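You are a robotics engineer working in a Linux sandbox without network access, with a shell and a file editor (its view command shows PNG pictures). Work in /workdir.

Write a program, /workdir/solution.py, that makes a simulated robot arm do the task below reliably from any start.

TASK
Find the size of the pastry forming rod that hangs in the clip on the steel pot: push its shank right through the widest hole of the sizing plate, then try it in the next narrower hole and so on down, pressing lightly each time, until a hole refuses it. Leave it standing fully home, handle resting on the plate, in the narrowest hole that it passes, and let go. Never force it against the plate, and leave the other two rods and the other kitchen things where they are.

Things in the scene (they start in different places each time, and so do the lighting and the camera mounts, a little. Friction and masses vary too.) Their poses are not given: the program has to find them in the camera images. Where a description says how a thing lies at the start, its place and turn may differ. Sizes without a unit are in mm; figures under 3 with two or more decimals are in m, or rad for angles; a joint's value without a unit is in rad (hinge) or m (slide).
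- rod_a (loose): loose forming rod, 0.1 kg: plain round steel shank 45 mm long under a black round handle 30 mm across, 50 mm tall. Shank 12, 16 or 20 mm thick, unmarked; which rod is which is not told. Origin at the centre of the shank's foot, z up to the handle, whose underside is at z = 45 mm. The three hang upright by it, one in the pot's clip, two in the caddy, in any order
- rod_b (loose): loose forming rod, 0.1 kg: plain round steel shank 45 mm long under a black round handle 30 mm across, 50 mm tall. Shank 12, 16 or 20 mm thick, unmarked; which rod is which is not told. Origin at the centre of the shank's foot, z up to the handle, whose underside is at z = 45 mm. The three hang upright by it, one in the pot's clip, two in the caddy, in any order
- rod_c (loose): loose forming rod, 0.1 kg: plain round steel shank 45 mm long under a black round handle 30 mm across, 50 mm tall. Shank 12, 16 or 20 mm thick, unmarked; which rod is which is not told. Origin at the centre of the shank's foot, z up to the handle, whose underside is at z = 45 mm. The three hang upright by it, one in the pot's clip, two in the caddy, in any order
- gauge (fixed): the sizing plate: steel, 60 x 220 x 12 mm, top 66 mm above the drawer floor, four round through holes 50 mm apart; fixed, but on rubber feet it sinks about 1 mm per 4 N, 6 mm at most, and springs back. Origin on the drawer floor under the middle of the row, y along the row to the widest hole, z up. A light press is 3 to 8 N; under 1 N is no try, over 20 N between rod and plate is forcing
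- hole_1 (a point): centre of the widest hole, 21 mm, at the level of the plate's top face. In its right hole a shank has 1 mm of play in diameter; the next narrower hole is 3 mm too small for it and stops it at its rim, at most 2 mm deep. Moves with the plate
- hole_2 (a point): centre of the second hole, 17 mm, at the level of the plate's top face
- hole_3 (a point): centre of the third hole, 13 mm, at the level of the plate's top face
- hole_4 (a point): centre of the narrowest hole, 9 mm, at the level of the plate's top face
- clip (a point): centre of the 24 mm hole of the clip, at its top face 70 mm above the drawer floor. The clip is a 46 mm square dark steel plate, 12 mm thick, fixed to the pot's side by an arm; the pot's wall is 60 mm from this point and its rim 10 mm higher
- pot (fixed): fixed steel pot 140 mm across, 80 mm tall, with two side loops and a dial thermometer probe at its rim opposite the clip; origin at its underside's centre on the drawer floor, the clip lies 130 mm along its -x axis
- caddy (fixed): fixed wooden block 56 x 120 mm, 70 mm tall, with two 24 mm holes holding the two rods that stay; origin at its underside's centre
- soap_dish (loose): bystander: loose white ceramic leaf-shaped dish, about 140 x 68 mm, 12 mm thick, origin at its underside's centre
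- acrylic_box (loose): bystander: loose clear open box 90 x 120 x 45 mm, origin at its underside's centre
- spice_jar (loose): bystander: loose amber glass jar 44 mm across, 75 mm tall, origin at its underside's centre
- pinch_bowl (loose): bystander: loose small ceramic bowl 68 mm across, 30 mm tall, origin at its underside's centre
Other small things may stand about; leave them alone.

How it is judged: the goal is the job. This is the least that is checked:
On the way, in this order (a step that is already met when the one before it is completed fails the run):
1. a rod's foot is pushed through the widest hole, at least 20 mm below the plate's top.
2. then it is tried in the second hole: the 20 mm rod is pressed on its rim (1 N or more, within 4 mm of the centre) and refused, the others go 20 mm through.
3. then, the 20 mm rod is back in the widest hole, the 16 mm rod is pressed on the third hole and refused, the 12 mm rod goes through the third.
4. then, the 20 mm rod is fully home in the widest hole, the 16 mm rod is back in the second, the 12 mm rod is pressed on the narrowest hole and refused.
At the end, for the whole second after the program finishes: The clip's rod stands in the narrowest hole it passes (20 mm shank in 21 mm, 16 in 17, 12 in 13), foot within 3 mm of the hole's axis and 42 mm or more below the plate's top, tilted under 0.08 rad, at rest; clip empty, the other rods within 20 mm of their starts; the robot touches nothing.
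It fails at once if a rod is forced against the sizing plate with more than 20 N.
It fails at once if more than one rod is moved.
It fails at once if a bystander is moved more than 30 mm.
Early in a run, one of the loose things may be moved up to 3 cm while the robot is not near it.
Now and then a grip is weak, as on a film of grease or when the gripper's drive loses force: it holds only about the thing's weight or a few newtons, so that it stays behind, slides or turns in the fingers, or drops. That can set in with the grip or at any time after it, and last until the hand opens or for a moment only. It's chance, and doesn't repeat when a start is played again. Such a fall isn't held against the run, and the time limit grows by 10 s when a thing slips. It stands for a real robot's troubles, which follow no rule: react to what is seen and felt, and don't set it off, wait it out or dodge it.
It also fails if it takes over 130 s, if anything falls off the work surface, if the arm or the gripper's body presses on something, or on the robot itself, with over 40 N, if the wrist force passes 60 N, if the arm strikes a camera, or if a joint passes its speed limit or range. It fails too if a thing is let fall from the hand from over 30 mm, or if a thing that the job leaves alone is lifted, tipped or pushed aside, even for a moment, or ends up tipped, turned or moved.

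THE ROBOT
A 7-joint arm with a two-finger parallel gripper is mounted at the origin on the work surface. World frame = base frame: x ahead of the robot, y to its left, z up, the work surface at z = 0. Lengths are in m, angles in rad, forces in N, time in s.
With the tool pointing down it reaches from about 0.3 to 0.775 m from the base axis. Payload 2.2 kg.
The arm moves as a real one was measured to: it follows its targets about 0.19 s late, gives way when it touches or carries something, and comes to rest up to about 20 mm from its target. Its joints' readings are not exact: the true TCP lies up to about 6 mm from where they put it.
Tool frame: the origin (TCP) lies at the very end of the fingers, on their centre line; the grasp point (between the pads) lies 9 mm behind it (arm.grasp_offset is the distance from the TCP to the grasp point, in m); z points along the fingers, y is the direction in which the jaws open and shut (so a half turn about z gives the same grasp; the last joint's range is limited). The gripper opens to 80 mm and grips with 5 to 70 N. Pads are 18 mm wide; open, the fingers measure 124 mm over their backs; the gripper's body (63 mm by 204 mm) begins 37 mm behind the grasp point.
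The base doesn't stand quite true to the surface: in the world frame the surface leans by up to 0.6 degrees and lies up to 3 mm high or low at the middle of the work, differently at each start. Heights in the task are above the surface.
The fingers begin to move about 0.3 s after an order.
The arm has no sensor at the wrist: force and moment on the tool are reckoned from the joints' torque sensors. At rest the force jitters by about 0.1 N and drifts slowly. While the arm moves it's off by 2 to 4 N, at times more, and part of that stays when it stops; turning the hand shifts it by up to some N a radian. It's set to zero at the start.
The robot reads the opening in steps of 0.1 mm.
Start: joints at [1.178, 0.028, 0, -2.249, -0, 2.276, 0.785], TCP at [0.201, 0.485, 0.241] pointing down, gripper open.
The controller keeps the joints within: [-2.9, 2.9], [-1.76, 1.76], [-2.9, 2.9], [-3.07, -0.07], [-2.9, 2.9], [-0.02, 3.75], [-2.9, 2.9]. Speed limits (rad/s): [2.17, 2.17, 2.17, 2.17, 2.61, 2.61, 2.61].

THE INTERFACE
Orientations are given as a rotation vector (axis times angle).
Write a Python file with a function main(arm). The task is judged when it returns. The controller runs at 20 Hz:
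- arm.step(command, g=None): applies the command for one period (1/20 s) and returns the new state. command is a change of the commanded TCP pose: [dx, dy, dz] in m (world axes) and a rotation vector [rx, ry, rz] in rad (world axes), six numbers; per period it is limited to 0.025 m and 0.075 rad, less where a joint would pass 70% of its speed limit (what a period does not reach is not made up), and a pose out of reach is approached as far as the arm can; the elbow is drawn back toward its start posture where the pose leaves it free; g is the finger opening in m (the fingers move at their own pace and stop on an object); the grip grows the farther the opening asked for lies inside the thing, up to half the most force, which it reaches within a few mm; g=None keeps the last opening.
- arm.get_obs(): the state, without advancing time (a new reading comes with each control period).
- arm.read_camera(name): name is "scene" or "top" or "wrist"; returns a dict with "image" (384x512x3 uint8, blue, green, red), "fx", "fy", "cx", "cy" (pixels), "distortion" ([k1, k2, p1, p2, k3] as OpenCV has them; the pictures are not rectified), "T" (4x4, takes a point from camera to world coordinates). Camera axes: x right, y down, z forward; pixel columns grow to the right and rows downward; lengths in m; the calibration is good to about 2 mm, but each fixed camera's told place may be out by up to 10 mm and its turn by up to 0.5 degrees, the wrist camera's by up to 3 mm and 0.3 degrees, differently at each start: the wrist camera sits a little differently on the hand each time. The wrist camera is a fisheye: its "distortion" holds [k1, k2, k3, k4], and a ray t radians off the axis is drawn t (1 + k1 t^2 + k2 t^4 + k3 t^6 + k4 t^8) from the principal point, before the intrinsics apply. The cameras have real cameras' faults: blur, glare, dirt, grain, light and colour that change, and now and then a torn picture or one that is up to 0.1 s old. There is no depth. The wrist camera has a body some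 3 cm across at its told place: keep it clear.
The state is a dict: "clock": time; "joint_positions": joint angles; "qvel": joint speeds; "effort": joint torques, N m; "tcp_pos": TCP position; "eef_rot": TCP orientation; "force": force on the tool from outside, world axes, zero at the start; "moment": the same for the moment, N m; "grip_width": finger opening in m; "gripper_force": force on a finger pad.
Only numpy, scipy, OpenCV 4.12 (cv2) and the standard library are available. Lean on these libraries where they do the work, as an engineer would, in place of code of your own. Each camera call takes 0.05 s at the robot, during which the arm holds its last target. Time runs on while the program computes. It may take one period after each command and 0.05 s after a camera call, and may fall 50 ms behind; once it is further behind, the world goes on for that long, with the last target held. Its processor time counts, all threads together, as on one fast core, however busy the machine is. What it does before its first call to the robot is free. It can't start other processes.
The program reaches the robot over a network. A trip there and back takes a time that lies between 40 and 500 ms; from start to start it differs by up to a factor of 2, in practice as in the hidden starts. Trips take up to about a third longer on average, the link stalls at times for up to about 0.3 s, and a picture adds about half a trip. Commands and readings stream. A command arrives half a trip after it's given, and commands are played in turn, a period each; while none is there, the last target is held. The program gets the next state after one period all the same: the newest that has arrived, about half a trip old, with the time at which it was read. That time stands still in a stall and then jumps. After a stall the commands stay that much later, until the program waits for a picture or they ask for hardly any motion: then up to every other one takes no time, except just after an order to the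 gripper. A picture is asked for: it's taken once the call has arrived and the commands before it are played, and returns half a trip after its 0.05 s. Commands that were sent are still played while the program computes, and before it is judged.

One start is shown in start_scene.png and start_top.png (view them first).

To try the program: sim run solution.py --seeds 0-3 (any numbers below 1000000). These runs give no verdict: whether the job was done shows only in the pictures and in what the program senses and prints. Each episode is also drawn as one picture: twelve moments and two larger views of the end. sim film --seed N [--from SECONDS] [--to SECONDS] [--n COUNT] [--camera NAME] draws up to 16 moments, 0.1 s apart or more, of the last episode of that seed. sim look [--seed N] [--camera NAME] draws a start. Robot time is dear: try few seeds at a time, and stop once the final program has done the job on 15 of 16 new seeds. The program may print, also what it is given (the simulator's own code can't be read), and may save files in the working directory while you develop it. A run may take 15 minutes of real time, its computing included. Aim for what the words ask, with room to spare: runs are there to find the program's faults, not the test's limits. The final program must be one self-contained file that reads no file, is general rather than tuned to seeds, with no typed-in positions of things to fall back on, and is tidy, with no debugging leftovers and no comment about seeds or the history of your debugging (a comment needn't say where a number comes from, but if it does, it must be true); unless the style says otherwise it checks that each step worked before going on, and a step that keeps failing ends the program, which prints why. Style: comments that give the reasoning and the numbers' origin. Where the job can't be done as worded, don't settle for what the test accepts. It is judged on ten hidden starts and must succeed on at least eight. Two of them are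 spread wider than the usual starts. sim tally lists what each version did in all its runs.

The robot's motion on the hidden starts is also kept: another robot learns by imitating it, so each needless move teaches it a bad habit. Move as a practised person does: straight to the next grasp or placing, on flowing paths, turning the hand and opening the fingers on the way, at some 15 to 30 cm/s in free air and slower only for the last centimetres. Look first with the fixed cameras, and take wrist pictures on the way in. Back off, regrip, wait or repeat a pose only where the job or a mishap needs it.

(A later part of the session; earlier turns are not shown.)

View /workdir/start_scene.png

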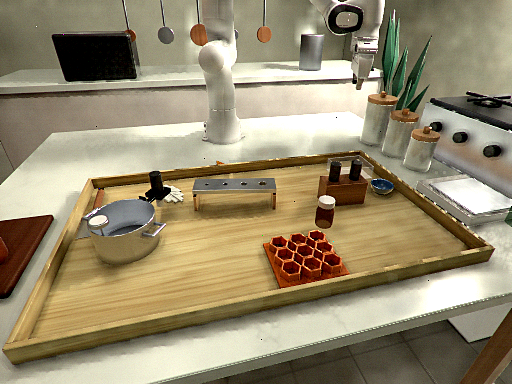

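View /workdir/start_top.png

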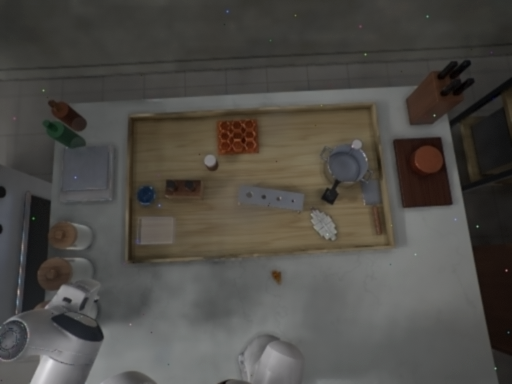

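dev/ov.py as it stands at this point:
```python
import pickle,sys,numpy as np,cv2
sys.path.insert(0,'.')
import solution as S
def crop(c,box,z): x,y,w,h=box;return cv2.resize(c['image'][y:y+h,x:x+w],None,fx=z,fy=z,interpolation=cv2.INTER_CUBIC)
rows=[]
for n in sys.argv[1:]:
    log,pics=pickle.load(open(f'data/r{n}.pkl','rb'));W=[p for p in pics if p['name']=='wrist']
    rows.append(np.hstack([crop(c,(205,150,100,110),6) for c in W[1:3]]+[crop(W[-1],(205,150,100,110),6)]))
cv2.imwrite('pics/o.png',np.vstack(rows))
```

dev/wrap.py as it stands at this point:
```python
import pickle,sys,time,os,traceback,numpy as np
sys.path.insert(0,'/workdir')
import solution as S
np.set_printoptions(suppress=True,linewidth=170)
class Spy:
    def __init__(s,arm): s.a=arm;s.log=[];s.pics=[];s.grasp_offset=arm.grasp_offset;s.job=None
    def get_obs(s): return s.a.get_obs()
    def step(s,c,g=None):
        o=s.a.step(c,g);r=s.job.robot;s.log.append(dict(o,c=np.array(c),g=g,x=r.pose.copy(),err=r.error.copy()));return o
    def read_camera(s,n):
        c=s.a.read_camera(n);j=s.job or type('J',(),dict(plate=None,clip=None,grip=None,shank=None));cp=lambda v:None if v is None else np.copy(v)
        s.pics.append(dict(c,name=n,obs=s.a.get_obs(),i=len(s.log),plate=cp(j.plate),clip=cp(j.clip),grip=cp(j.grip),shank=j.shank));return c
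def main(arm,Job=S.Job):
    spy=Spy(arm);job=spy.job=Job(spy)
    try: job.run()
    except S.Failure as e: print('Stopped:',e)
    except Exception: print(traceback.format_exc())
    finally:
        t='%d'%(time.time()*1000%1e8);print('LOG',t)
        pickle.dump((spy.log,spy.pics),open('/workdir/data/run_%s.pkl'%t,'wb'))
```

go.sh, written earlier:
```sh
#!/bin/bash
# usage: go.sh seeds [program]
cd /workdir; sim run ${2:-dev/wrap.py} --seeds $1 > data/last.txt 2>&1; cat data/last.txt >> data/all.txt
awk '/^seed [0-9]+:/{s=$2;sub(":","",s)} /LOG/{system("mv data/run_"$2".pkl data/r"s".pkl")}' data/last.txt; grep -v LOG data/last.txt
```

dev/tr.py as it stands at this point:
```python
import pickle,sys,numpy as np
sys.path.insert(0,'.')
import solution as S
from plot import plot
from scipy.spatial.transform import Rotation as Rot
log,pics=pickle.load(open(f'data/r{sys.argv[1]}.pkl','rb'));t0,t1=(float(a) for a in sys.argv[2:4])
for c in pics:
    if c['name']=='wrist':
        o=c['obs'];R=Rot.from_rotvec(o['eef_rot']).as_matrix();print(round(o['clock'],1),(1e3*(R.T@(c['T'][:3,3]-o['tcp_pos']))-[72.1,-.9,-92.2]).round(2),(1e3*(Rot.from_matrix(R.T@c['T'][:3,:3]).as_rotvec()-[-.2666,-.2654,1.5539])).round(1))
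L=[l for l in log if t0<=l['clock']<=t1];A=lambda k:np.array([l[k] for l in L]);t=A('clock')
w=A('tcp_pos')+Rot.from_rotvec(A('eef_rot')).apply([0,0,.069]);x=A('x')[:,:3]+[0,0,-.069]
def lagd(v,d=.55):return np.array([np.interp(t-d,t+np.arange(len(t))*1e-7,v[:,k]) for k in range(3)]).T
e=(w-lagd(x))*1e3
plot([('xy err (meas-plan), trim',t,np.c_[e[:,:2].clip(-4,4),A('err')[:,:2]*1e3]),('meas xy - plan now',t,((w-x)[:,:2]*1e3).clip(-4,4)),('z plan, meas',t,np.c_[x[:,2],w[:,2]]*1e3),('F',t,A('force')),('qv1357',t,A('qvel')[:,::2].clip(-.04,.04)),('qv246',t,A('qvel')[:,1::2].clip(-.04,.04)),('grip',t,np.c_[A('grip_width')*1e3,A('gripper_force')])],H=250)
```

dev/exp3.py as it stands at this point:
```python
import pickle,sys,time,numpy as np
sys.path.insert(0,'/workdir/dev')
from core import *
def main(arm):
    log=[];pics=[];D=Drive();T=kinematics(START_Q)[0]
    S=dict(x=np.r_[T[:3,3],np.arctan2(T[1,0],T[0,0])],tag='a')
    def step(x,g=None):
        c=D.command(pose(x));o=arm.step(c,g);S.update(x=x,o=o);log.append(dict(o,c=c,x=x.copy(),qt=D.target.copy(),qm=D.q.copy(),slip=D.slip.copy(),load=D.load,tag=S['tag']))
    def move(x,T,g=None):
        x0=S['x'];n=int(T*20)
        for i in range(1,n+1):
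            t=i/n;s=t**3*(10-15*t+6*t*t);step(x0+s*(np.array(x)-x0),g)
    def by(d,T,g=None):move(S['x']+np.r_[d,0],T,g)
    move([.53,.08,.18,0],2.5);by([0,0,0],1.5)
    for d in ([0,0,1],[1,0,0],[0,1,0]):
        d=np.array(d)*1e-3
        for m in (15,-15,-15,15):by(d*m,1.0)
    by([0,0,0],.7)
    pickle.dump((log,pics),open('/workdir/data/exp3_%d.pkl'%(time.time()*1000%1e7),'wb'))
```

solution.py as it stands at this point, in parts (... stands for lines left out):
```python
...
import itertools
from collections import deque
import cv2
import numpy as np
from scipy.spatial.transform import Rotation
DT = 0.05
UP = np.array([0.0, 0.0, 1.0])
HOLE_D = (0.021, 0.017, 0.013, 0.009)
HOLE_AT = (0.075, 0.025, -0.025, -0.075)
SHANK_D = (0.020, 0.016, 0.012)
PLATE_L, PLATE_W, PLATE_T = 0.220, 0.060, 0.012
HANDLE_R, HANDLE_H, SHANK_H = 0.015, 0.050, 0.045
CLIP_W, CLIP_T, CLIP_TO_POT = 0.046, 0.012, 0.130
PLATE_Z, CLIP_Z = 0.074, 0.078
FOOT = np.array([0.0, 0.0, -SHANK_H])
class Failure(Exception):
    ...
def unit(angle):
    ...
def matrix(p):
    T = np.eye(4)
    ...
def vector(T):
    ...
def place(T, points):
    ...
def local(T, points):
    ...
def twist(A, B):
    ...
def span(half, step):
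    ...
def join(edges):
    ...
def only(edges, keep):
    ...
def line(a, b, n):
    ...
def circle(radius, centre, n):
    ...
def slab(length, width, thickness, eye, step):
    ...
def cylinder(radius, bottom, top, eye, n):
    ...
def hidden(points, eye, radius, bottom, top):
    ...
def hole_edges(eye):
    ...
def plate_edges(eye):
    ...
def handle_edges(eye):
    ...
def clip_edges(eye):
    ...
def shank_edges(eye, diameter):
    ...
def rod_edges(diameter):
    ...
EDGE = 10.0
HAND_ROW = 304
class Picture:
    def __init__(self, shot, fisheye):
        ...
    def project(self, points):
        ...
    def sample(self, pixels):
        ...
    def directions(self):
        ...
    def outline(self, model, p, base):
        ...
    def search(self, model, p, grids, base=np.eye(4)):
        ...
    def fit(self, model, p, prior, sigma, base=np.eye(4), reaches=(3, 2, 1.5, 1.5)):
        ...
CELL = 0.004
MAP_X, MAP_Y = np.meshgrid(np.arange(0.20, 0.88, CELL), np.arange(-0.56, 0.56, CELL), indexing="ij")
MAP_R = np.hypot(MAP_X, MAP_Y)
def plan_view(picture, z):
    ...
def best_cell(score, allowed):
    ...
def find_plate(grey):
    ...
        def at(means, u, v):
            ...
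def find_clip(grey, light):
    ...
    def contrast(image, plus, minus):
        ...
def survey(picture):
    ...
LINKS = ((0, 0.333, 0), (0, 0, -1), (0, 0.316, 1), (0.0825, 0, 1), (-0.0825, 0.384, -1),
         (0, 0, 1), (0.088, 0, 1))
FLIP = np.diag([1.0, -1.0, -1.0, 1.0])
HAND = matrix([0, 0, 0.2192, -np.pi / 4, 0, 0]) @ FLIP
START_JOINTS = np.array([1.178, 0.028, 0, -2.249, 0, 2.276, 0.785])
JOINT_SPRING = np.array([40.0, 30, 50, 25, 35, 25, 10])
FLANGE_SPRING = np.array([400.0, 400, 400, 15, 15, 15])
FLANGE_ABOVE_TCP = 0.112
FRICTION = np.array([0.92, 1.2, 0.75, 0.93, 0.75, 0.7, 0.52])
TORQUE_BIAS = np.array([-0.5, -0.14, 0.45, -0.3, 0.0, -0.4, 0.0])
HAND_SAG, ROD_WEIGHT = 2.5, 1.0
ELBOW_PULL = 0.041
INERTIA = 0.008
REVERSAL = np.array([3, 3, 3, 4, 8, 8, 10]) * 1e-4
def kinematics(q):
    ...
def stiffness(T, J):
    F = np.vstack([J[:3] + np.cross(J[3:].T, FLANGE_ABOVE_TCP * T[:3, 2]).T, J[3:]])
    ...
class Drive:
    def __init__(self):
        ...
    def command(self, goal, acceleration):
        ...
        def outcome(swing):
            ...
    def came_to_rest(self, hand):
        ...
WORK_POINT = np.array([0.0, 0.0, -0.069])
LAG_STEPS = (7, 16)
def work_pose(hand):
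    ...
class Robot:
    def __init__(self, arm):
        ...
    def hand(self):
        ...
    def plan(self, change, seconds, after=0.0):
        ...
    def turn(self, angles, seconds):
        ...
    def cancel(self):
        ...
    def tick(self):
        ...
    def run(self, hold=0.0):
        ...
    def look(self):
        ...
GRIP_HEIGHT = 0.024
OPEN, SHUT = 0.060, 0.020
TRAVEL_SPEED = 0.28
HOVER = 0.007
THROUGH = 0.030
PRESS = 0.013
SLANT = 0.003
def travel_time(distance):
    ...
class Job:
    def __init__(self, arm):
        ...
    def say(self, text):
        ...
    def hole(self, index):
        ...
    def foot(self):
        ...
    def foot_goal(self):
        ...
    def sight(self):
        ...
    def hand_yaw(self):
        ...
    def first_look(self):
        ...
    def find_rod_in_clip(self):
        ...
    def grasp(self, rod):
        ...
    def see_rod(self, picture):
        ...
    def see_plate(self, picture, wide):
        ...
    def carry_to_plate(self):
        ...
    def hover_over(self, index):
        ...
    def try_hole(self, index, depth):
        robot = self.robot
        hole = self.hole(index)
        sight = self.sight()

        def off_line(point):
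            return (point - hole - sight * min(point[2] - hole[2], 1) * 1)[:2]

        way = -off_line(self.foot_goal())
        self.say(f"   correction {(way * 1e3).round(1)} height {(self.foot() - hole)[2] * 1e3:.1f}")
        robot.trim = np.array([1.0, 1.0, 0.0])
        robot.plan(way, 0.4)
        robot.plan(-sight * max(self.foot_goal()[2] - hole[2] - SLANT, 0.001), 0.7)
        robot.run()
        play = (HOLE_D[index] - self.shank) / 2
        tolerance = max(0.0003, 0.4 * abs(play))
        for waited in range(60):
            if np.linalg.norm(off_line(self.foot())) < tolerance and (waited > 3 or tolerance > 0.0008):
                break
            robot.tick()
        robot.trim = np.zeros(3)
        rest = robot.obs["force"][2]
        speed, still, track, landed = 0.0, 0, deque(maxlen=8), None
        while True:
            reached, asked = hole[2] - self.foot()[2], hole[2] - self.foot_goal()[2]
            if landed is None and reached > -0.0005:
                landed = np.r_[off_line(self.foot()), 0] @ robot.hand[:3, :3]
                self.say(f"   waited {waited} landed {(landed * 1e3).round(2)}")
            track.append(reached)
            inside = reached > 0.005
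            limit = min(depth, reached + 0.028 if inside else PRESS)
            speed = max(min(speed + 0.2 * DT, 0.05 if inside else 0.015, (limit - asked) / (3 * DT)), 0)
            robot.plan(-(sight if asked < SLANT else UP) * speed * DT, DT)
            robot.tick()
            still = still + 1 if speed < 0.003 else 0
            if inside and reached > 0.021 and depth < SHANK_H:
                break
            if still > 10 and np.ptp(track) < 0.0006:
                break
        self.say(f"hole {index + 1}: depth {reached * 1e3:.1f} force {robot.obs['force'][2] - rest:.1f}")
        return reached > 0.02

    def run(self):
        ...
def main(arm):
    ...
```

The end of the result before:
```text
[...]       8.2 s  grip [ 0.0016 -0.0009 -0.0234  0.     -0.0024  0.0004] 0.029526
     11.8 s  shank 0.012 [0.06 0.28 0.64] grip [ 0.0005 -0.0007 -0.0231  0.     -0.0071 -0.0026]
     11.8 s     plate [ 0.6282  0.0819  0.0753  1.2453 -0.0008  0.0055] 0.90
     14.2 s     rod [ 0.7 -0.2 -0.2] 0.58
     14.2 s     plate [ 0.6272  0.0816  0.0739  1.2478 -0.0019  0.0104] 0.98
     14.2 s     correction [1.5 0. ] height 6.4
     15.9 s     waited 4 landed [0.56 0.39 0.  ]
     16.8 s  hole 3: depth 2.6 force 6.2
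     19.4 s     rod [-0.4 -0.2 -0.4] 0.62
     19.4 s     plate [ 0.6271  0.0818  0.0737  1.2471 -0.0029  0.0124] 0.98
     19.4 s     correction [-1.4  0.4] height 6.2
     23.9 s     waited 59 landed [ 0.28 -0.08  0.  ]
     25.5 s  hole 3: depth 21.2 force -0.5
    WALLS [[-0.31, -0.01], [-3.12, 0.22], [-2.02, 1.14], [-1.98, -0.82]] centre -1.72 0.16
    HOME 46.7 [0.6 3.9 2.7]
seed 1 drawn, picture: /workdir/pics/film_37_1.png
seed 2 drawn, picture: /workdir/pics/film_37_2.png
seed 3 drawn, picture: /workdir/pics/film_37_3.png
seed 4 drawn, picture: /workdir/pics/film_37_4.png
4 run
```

```bash
cd /workdir; cat > dev/ov.py <<'E'
import pickle,sys,numpy as np,cv2
sys.path.insert(0,'.')
import solution as S
def crop(c,box,z,marks=()):
    x,y,w,h=box;im=cv2.resize(c['image'][y:y+h,x:x+w],None,fx=z,fy=z,interpolation=cv2.INTER_CUBIC)
    for uv,col in marks:
        for u in uv: cv2.circle(im,tuple(((u-(x,y)+.5)*z-.5).round().astype(int)),1,col,-1)
    return im
def mount(log,pics):
    from scipy.spatial.transform import Rotation as R
    o=pics[0]['obs'];T=np.eye(4);T[:3,:3]=R.from_rotvec(o['eef_rot']).as_matrix();T[:3,3]=o['tcp_pos'];return np.linalg.inv(T@S.FLIP)@pics[0]['T']
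if __name__=='__main__':
  rows=[]
  for n in sys.argv[1:]:
    log,pics=pickle.load(open(f'data/r{n}.pkl','rb'));M=mount(log,pics);W=[p for p in pics if p['name']=='wrist'][2:];row=[]
    for k,box in ((0,(225,180,60,45)),(1,(190,170,130,45))):
        c,nx=W[k],W[k+1];p=S.Picture(c,True);H=c['T']@np.linalg.inv(M)
        row.append(crop(c,box,10,[(p.outline(S.rod_edges(nx['shank']),nx['grip'],H)[0],(0,0,255)),(p.outline(S.plate_edges,nx['plate'],np.eye(4))[0],(0,255,0))]))
    rows.append(np.hstack(row))
  cv2.imwrite('pics/o.png',np.vstack(rows))
E
python3 dev/ov.py 1 2 3 4
```

View /workdir/pics/o.png

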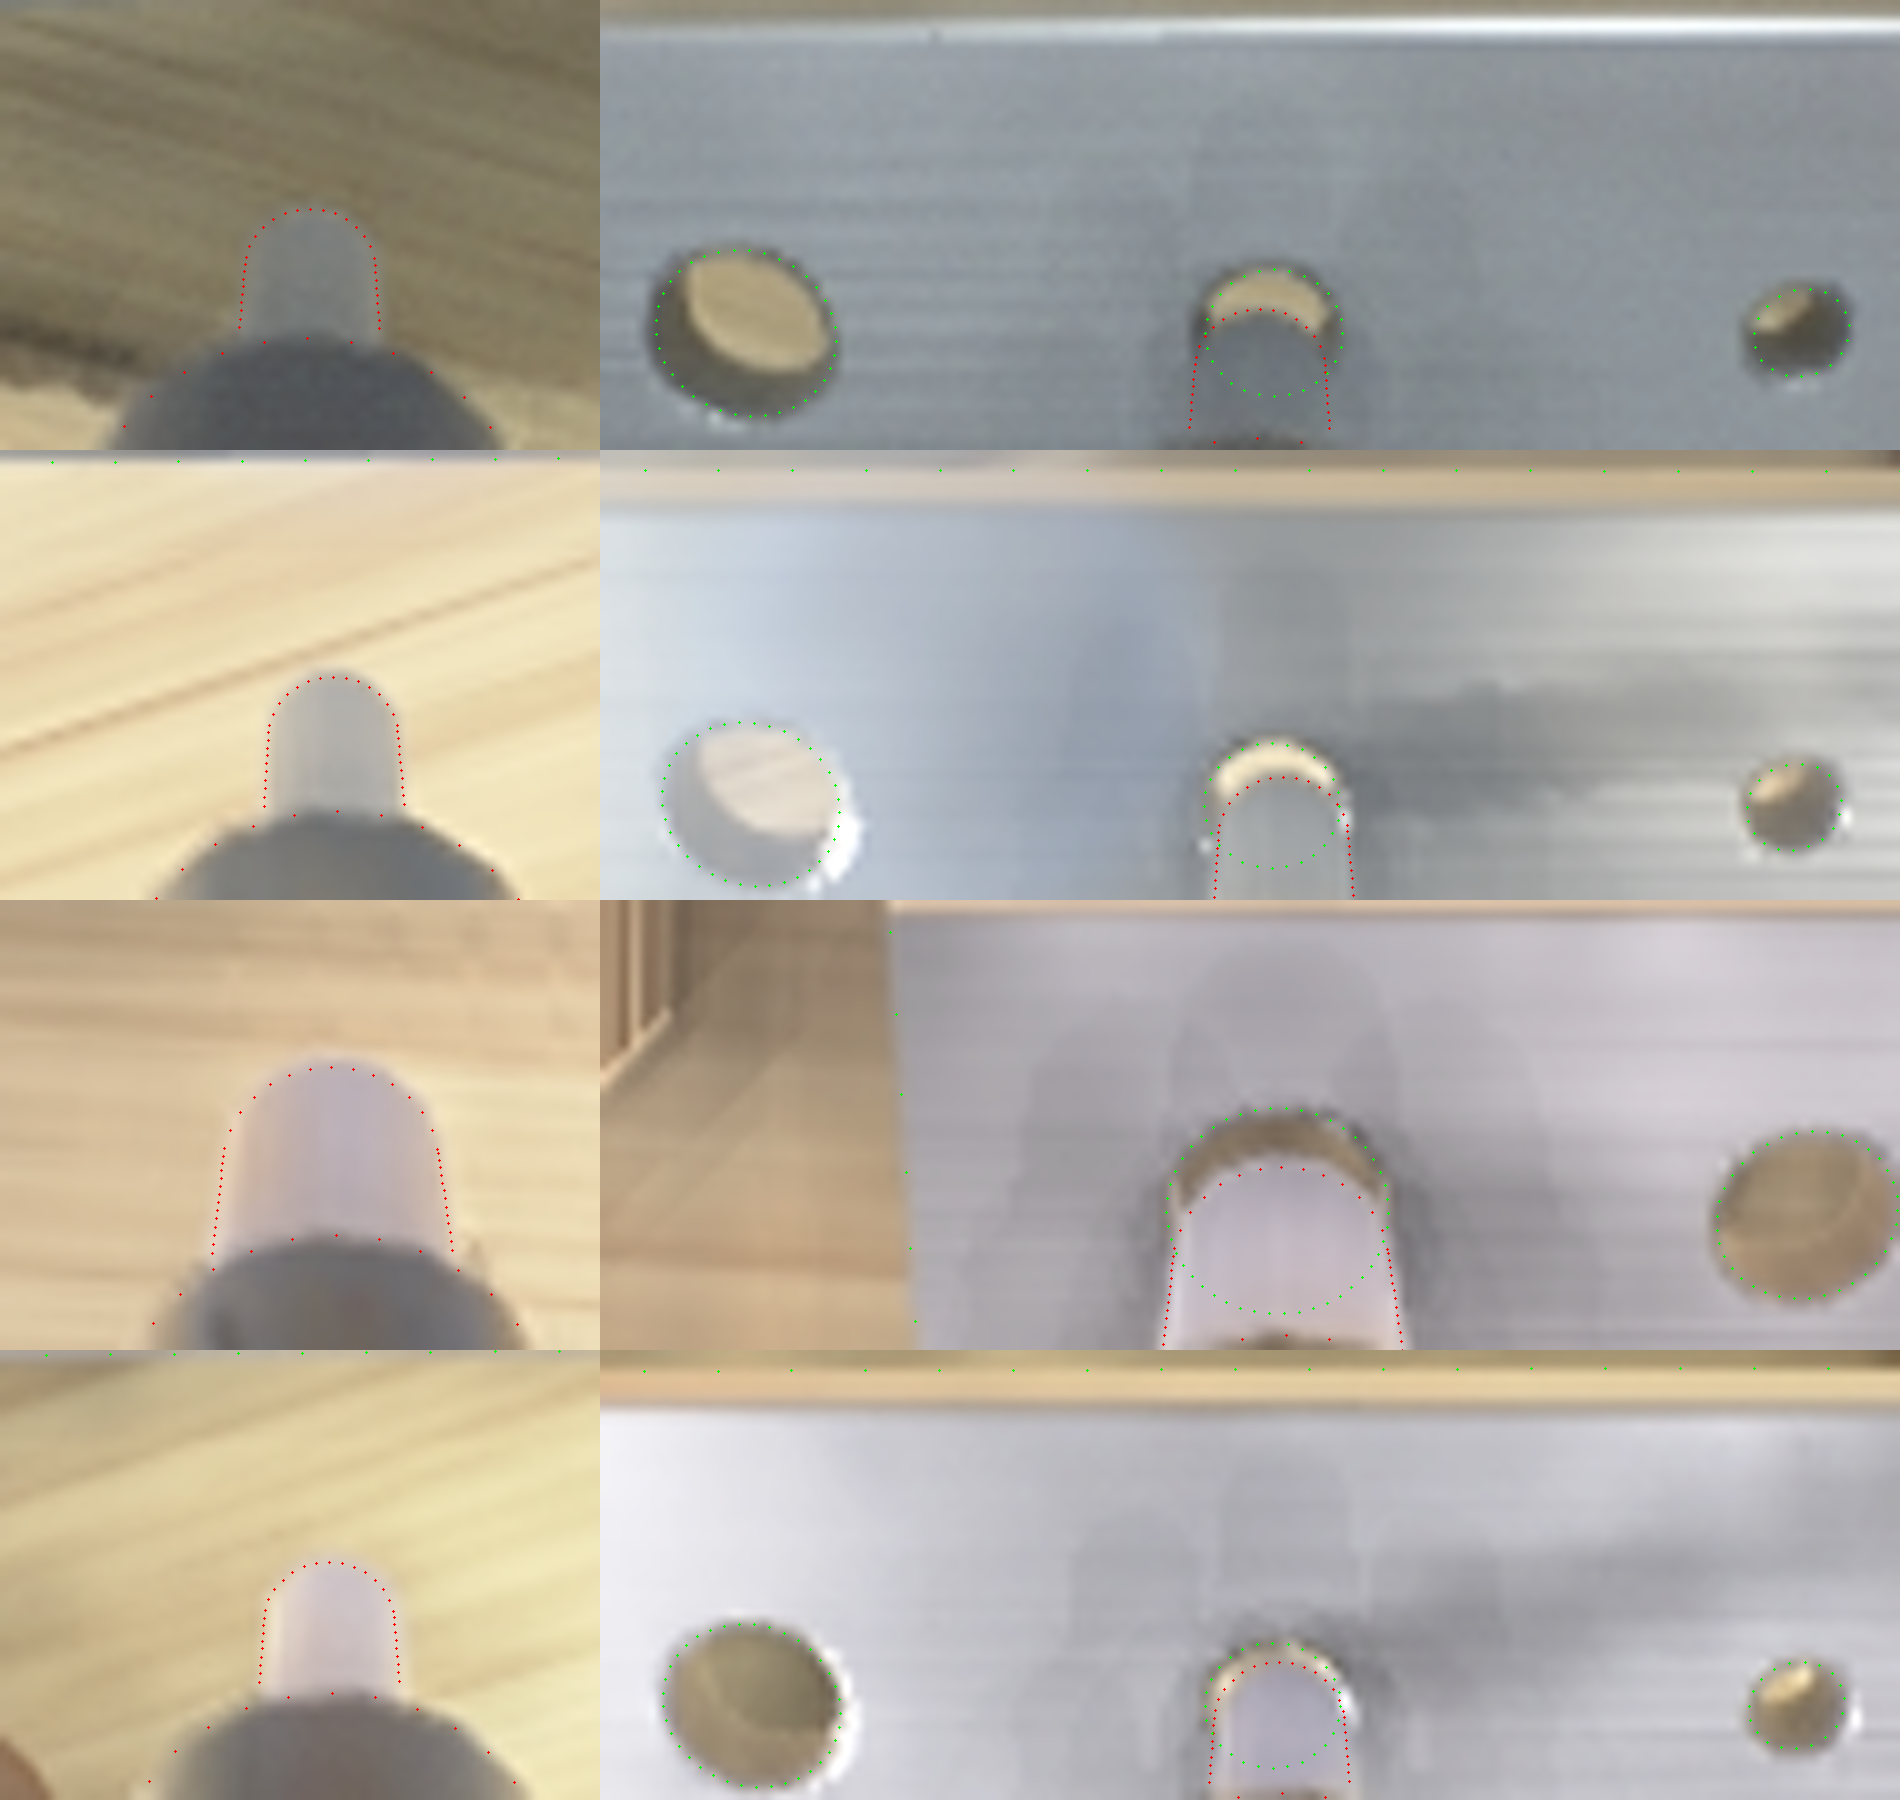

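```bash
cd /workdir; sed -i "s/x=A('x')\[:,:3\]+\[0,0,-.069\]/x=A('x')[:,:3]/; s/^for c in pics:/for c in []:/" dev/tr.py; python3 dev/tr.py 4 11.5 26
```

View /workdir/pics/o.png

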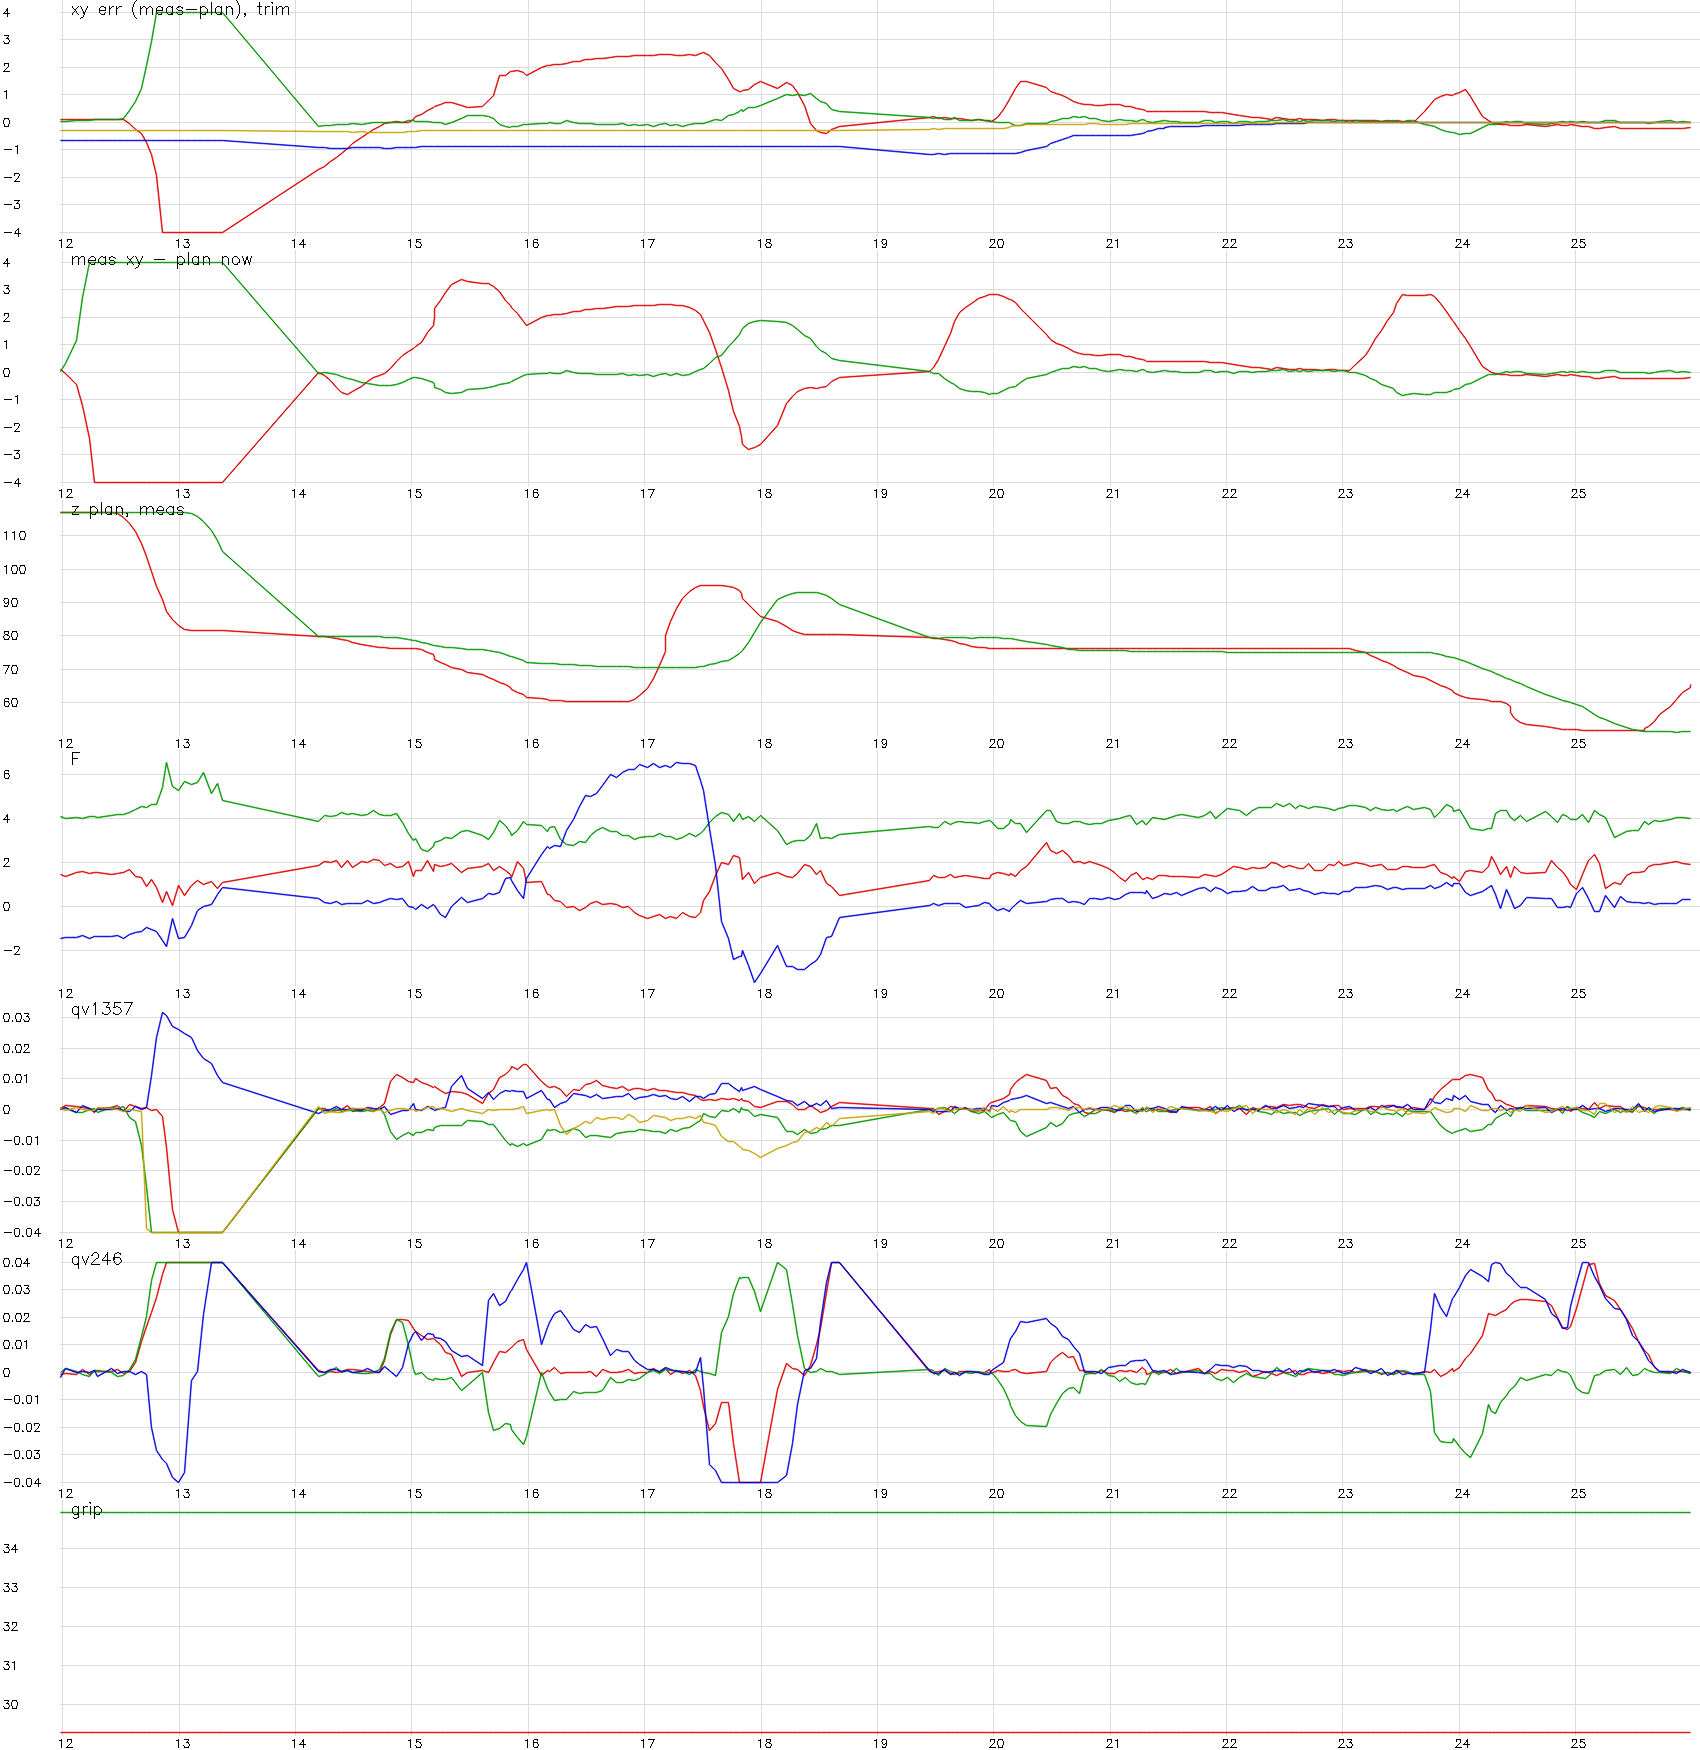

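```bash
cd /workdir; sed -i 's/robot.trim = np.array(\[1.0, 1.0, 0.0\])/robot.trim = np.ones(3)/' solution.py; cat > dev/cap2.py <<'E'
import sys
sys.path.insert(0,'/workdir/dev')
import wrap
from wrap import S,np
class Job(S.Job):
    def run(s):
        s.first_look();s.grasp(s.find_rod_in_clip());s.carry_to_plate();r=s.robot
        i=S.SHANK_D.index(s.shank);s.hover_over(i);R=r.hand[:3,:3].copy();c=s.hole(i)+R@[-.0018,0,-.001]
        for off in ((0,0),(.6,0),(1,0),(1.4,0),(2,0),(-.6,0),(-1,0),(-1.4,0),(-2,0),(0,.6),(0,1),(0,1.5),(0,-.6),(0,-1),(0,-1.5),(0,0)):
            if r.obs['clock']>122:break
            g=c+R@np.r_[off,0]*1e-3;w=g+S.UP*.009-s.foot_goal();r.plan(S.UP*w[2],.7);r.plan(w[:2],.5,after=.6);r.run(.2);r.trim=np.ones(3);r.plan(-S.UP*.006,1.2);r.run(1.0);r.trim=np.zeros(3)
            f0=r.obs['force'].copy();m0=r.obs['moment'].copy();r.plan(-S.UP*.015,1.3);land=None
            for k in range(42):
                r.tick();p=(s.foot()-c)@R*1e3
                if land is None and p[2]<1:land=p
            print(off,'land',land.round(2),'end',p.round(2),'F',((r.obs['force']-f0)@R).round(1),'M',((r.obs['moment']-m0)@R).round(2),'IN' if p[2]<-5 else '')
def main(arm): wrap.main(arm,Job)
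E
for i in 1 2 3 4; do cp data/r$i.pkl data/p$i.pkl; done; dev/go.sh 2-3 dev/cap2.py
```

```text
seed 2: ran (104.21 s, 0.28 s of it while the program computed)
  peaks (forces smoothed over 0.04 s; joint_speed as a share of its limit): {'wrist_N': 5.34, 'joint_speed': 0.35}
  printed:
      5.5 s  clip [ 0.4996 -0.2555  0.0742 -0.2909 -0.001   0.0001] 0.69 0.73 rod [ 0.0001  0.0002 -0.    ] 0.69
      7.8 s  grip [-0.0001 -0.0004 -0.0234  0.     -0.0024  0.0003] 0.029298
     10.8 s  shank 0.012 [0.13 0.05 0.88] grip [-0.0009 -0.0011 -0.0234  0.     -0.0069 -0.0017]
     10.8 s     plate [ 0.5367 -0.0663  0.0738  1.2486 -0.0001  0.0028] 0.88
     12.9 s     rod [ 0.3 -0.  -0. ] 0.54
     12.9 s     plate [ 0.5361 -0.0662  0.0728  1.2482 -0.0003  0.0034] 0.81
    (0, 0) land [0.43 0.36 0.88] end [ -0.06   0.29 -12.27] F [0.3 0.3 0.6] M [-0.08  0.01  0.02] IN
    (0.6, 0) land [ 0.49 -0.1   0.11] end [  0.37  -0.2  -12.21] F [-0.8  1.1  1.9] M [-0.19 -0.01 -0.07] IN
    (1, 0) land [0.88 0.09 0.53] end [  0.67   0.   -12.29] F [-0.1  1.   0.8] M [-0.11  0.03 -0.01] IN
    (1.4, 0) land [ 1.27 -0.15  0.98] end [ 2.96  0.1  -2.05] F [-0.7  0.1  5.5] M [-0.03  0.37  0.06] 
    (2, 0) land [ 1.92 -0.03  0.35] end [ 3.68  0.2  -2.01] F [-1.8 -0.4  5.4] M [ 0.    0.3  -0.04] 
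    (-0.6, 0) land [-0.63 -0.11  0.77] end [ -0.75  -0.28 -12.17] F [0.1 0.4 0.5] M [-0.05  0.02  0.01] IN
    (-1, 0) land [-1.22  0.16  0.74] end [ -1.07   0.1  -12.08] F [ 0.1 -0.5  1.3] M [-0.08 -0.02 -0.  ] IN
    (-1.4, 0) land [-1.19 -0.06  0.88] end [ -1.06  -0.14 -11.91] F [0.7 0.8 0.1] M [ 0.03 -0.03  0.03] IN
    (-2, 0) land [-2.17  0.24  0.51] end [-0.8   0.44 -2.24] F [-0.7 -0.1  6.4] M [-0.17  0.4   0.03] 
    (0, 0.6) land [-0.15  0.35  0.99] end [ -0.27   0.08 -12.15] F [0.7 0.  1.6] M [-0.11  0.04  0.06] IN
    (0, 1) land [-0.2   1.08  0.33] end [ -0.35   0.98 -12.13] F [ 0.2 -0.2  0.3] M [-0.01  0.02  0.04] IN
    (0, 1.5) land [-0.14  1.69  0.93] end [ 1.34  1.9  -2.14] F [-1.6 -0.1  5.7] M [-0.07  0.35 -0.03] 
    (0, -0.6) land [ 0.23 -0.63  0.92] end [ -0.04  -0.72 -11.96] F [1.  0.2 1.6] M [0.15 0.05 0.06] IN
    (0, -1) land [-0.26 -0.75  0.31] end [ -0.36  -0.61 -12.13] F [1.2 0.2 0.5] M [0.01 0.06 0.1 ] IN
    (0, -1.5) land [-0.05 -1.74  0.49] end [ 1.48 -1.6  -2.2 ] F [-0.9 -1.2  5.1] M [0.02 0.37 0.05] 
    (0, 0) land [-0.17  0.    0.9 ] end [ -0.27  -0.12 -12.25] F [1.3 0.8 0.6] M [-0.04  0.05  0.09] IN
seed 3: ran (103.83 s, 0.22 s of it while the program computed)
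  peaks (forces smoothed over 0.04 s; joint_speed as a share of its limit): {'wrist_N': 5.41, 'joint_speed': 0.32}
  printed:
      5.1 s  clip [ 0.5692 -0.169   0.076   0.0461 -0.0004 -0.0003] 0.69 0.74 rod [ 0.      0.0004 -0.    ] 0.67
      7.4 s  grip [ 0.0014 -0.0008 -0.0231  0.     -0.0031  0.001 ] 0.029298
     10.4 s  shank 0.02 [0.6  0.3  0.01] grip [ 0.0008 -0.001  -0.0235  0.     -0.0045 -0.0002]
     10.4 s     plate [ 0.5767  0.0718  0.0742  1.6428 -0.0007  0.006 ] 0.92
     12.6 s     rod [ 1.2 -0.2  0.8] 0.59
     12.6 s     plate [ 0.5774  0.0723  0.0741  1.641  -0.0007  0.007 ] 0.82
    (0, 0) land [0.58 0.1  0.72] end [ 1.35  0.2  -1.7 ] F [-1.5  1.2  6.5] M [0.03 0.35 0.07] 
    (0.6, 0) land [ 0.32 -0.09  0.76] end [  0.08  -0.04 -12.12] F [0.7 0.5 0.1] M [ 0.05 -0.03  0.03] IN
    (1, 0) land [ 0.77 -0.14  0.58] end [ 1.83  0.06 -1.57] F [-1.2  0.3  6.2] M [-0.04  0.34  0.03] 
    (1.4, 0) land [ 1.31 -0.04  0.68] end [ 2.26  0.06 -1.55] F [-0.1  1.2  6.3] M [0.01 0.29 0.06] 
    (2, 0) land [1.98 0.03 0.64] end [ 2.92  0.05 -1.56] F [-2.  -0.   7.5] M [-0.04  0.36  0.01] 
    (-0.6, 0) land [-0.83 -0.1   0.56] end [ -0.93  -0.1  -12.05] F [0.8 0.3 0. ] M [ 0.02 -0.05  0.01] IN
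    (-1, 0) land [-1.13 -0.06 -0.11] end [ -1.21  -0.14 -12.28] F [-0.5  0.8 -0.6] M [0.07 0.05 0.02] IN
    (-1.4, 0) land [-1.39  0.05  0.27] end [ -1.51   0.04 -12.16] F [ 0.6 -0.5  0.2] M [-0.03 -0.04 -0.02] IN
    (-2, 0) land [-2.24 -0.03  0.84] end [ -1.86   0.01 -12.29] F [-0.2 -0.1  1.2] M [-0.   -0.13 -0.01] IN
    (0, 0.6) land [0.04 0.56 0.77] end [ -0.2    0.49 -12.27] F [-0.4  0.2  0.8] M [-0.   -0.02  0.  ] IN
    (0, 1) land [-0.12  0.9   0.96] end [ -0.3    0.83 -12.29] F [ 1.   0.4 -0.2] M [ 0.02 -0.04  0.02] IN
    (0, 1.5) land [-0.07  1.51  0.48] end [ 0.86  1.51 -1.71] F [-2.6  0.5  7.1] M [0.   0.43 0.03] 
    (0, -0.6) land [-0.16 -0.41  0.14] end [ -0.43  -0.42 -12.23] F [-0.1 -0.   1.1] M [-0.02 -0.04  0.  ] IN
    (0, -1) land [ 0.11 -1.15  0.89] end [ 0.82 -1.08 -1.81] F [-1.4 -0.4  7.3] M [-0.14  0.33 -0.01] 
    (0, -1.5) land [ 0.32 -1.46  0.85] end [ 1.21 -1.32 -1.62] F [-0.2 -0.6  6.5] M [-0.12  0.25  0.01] 
    (0, 0) land [-0.19  0.06  0.65] end [ -0.39   0.09 -12.12] F [ 1.3 -0.1  0.1] M [-0.01 -0.09  0.02] IN
seed 2 drawn, picture: /workdir/pics/film_39_2.png
seed 3 drawn, picture: /workdir/pics/film_39_3.png
2 run
```

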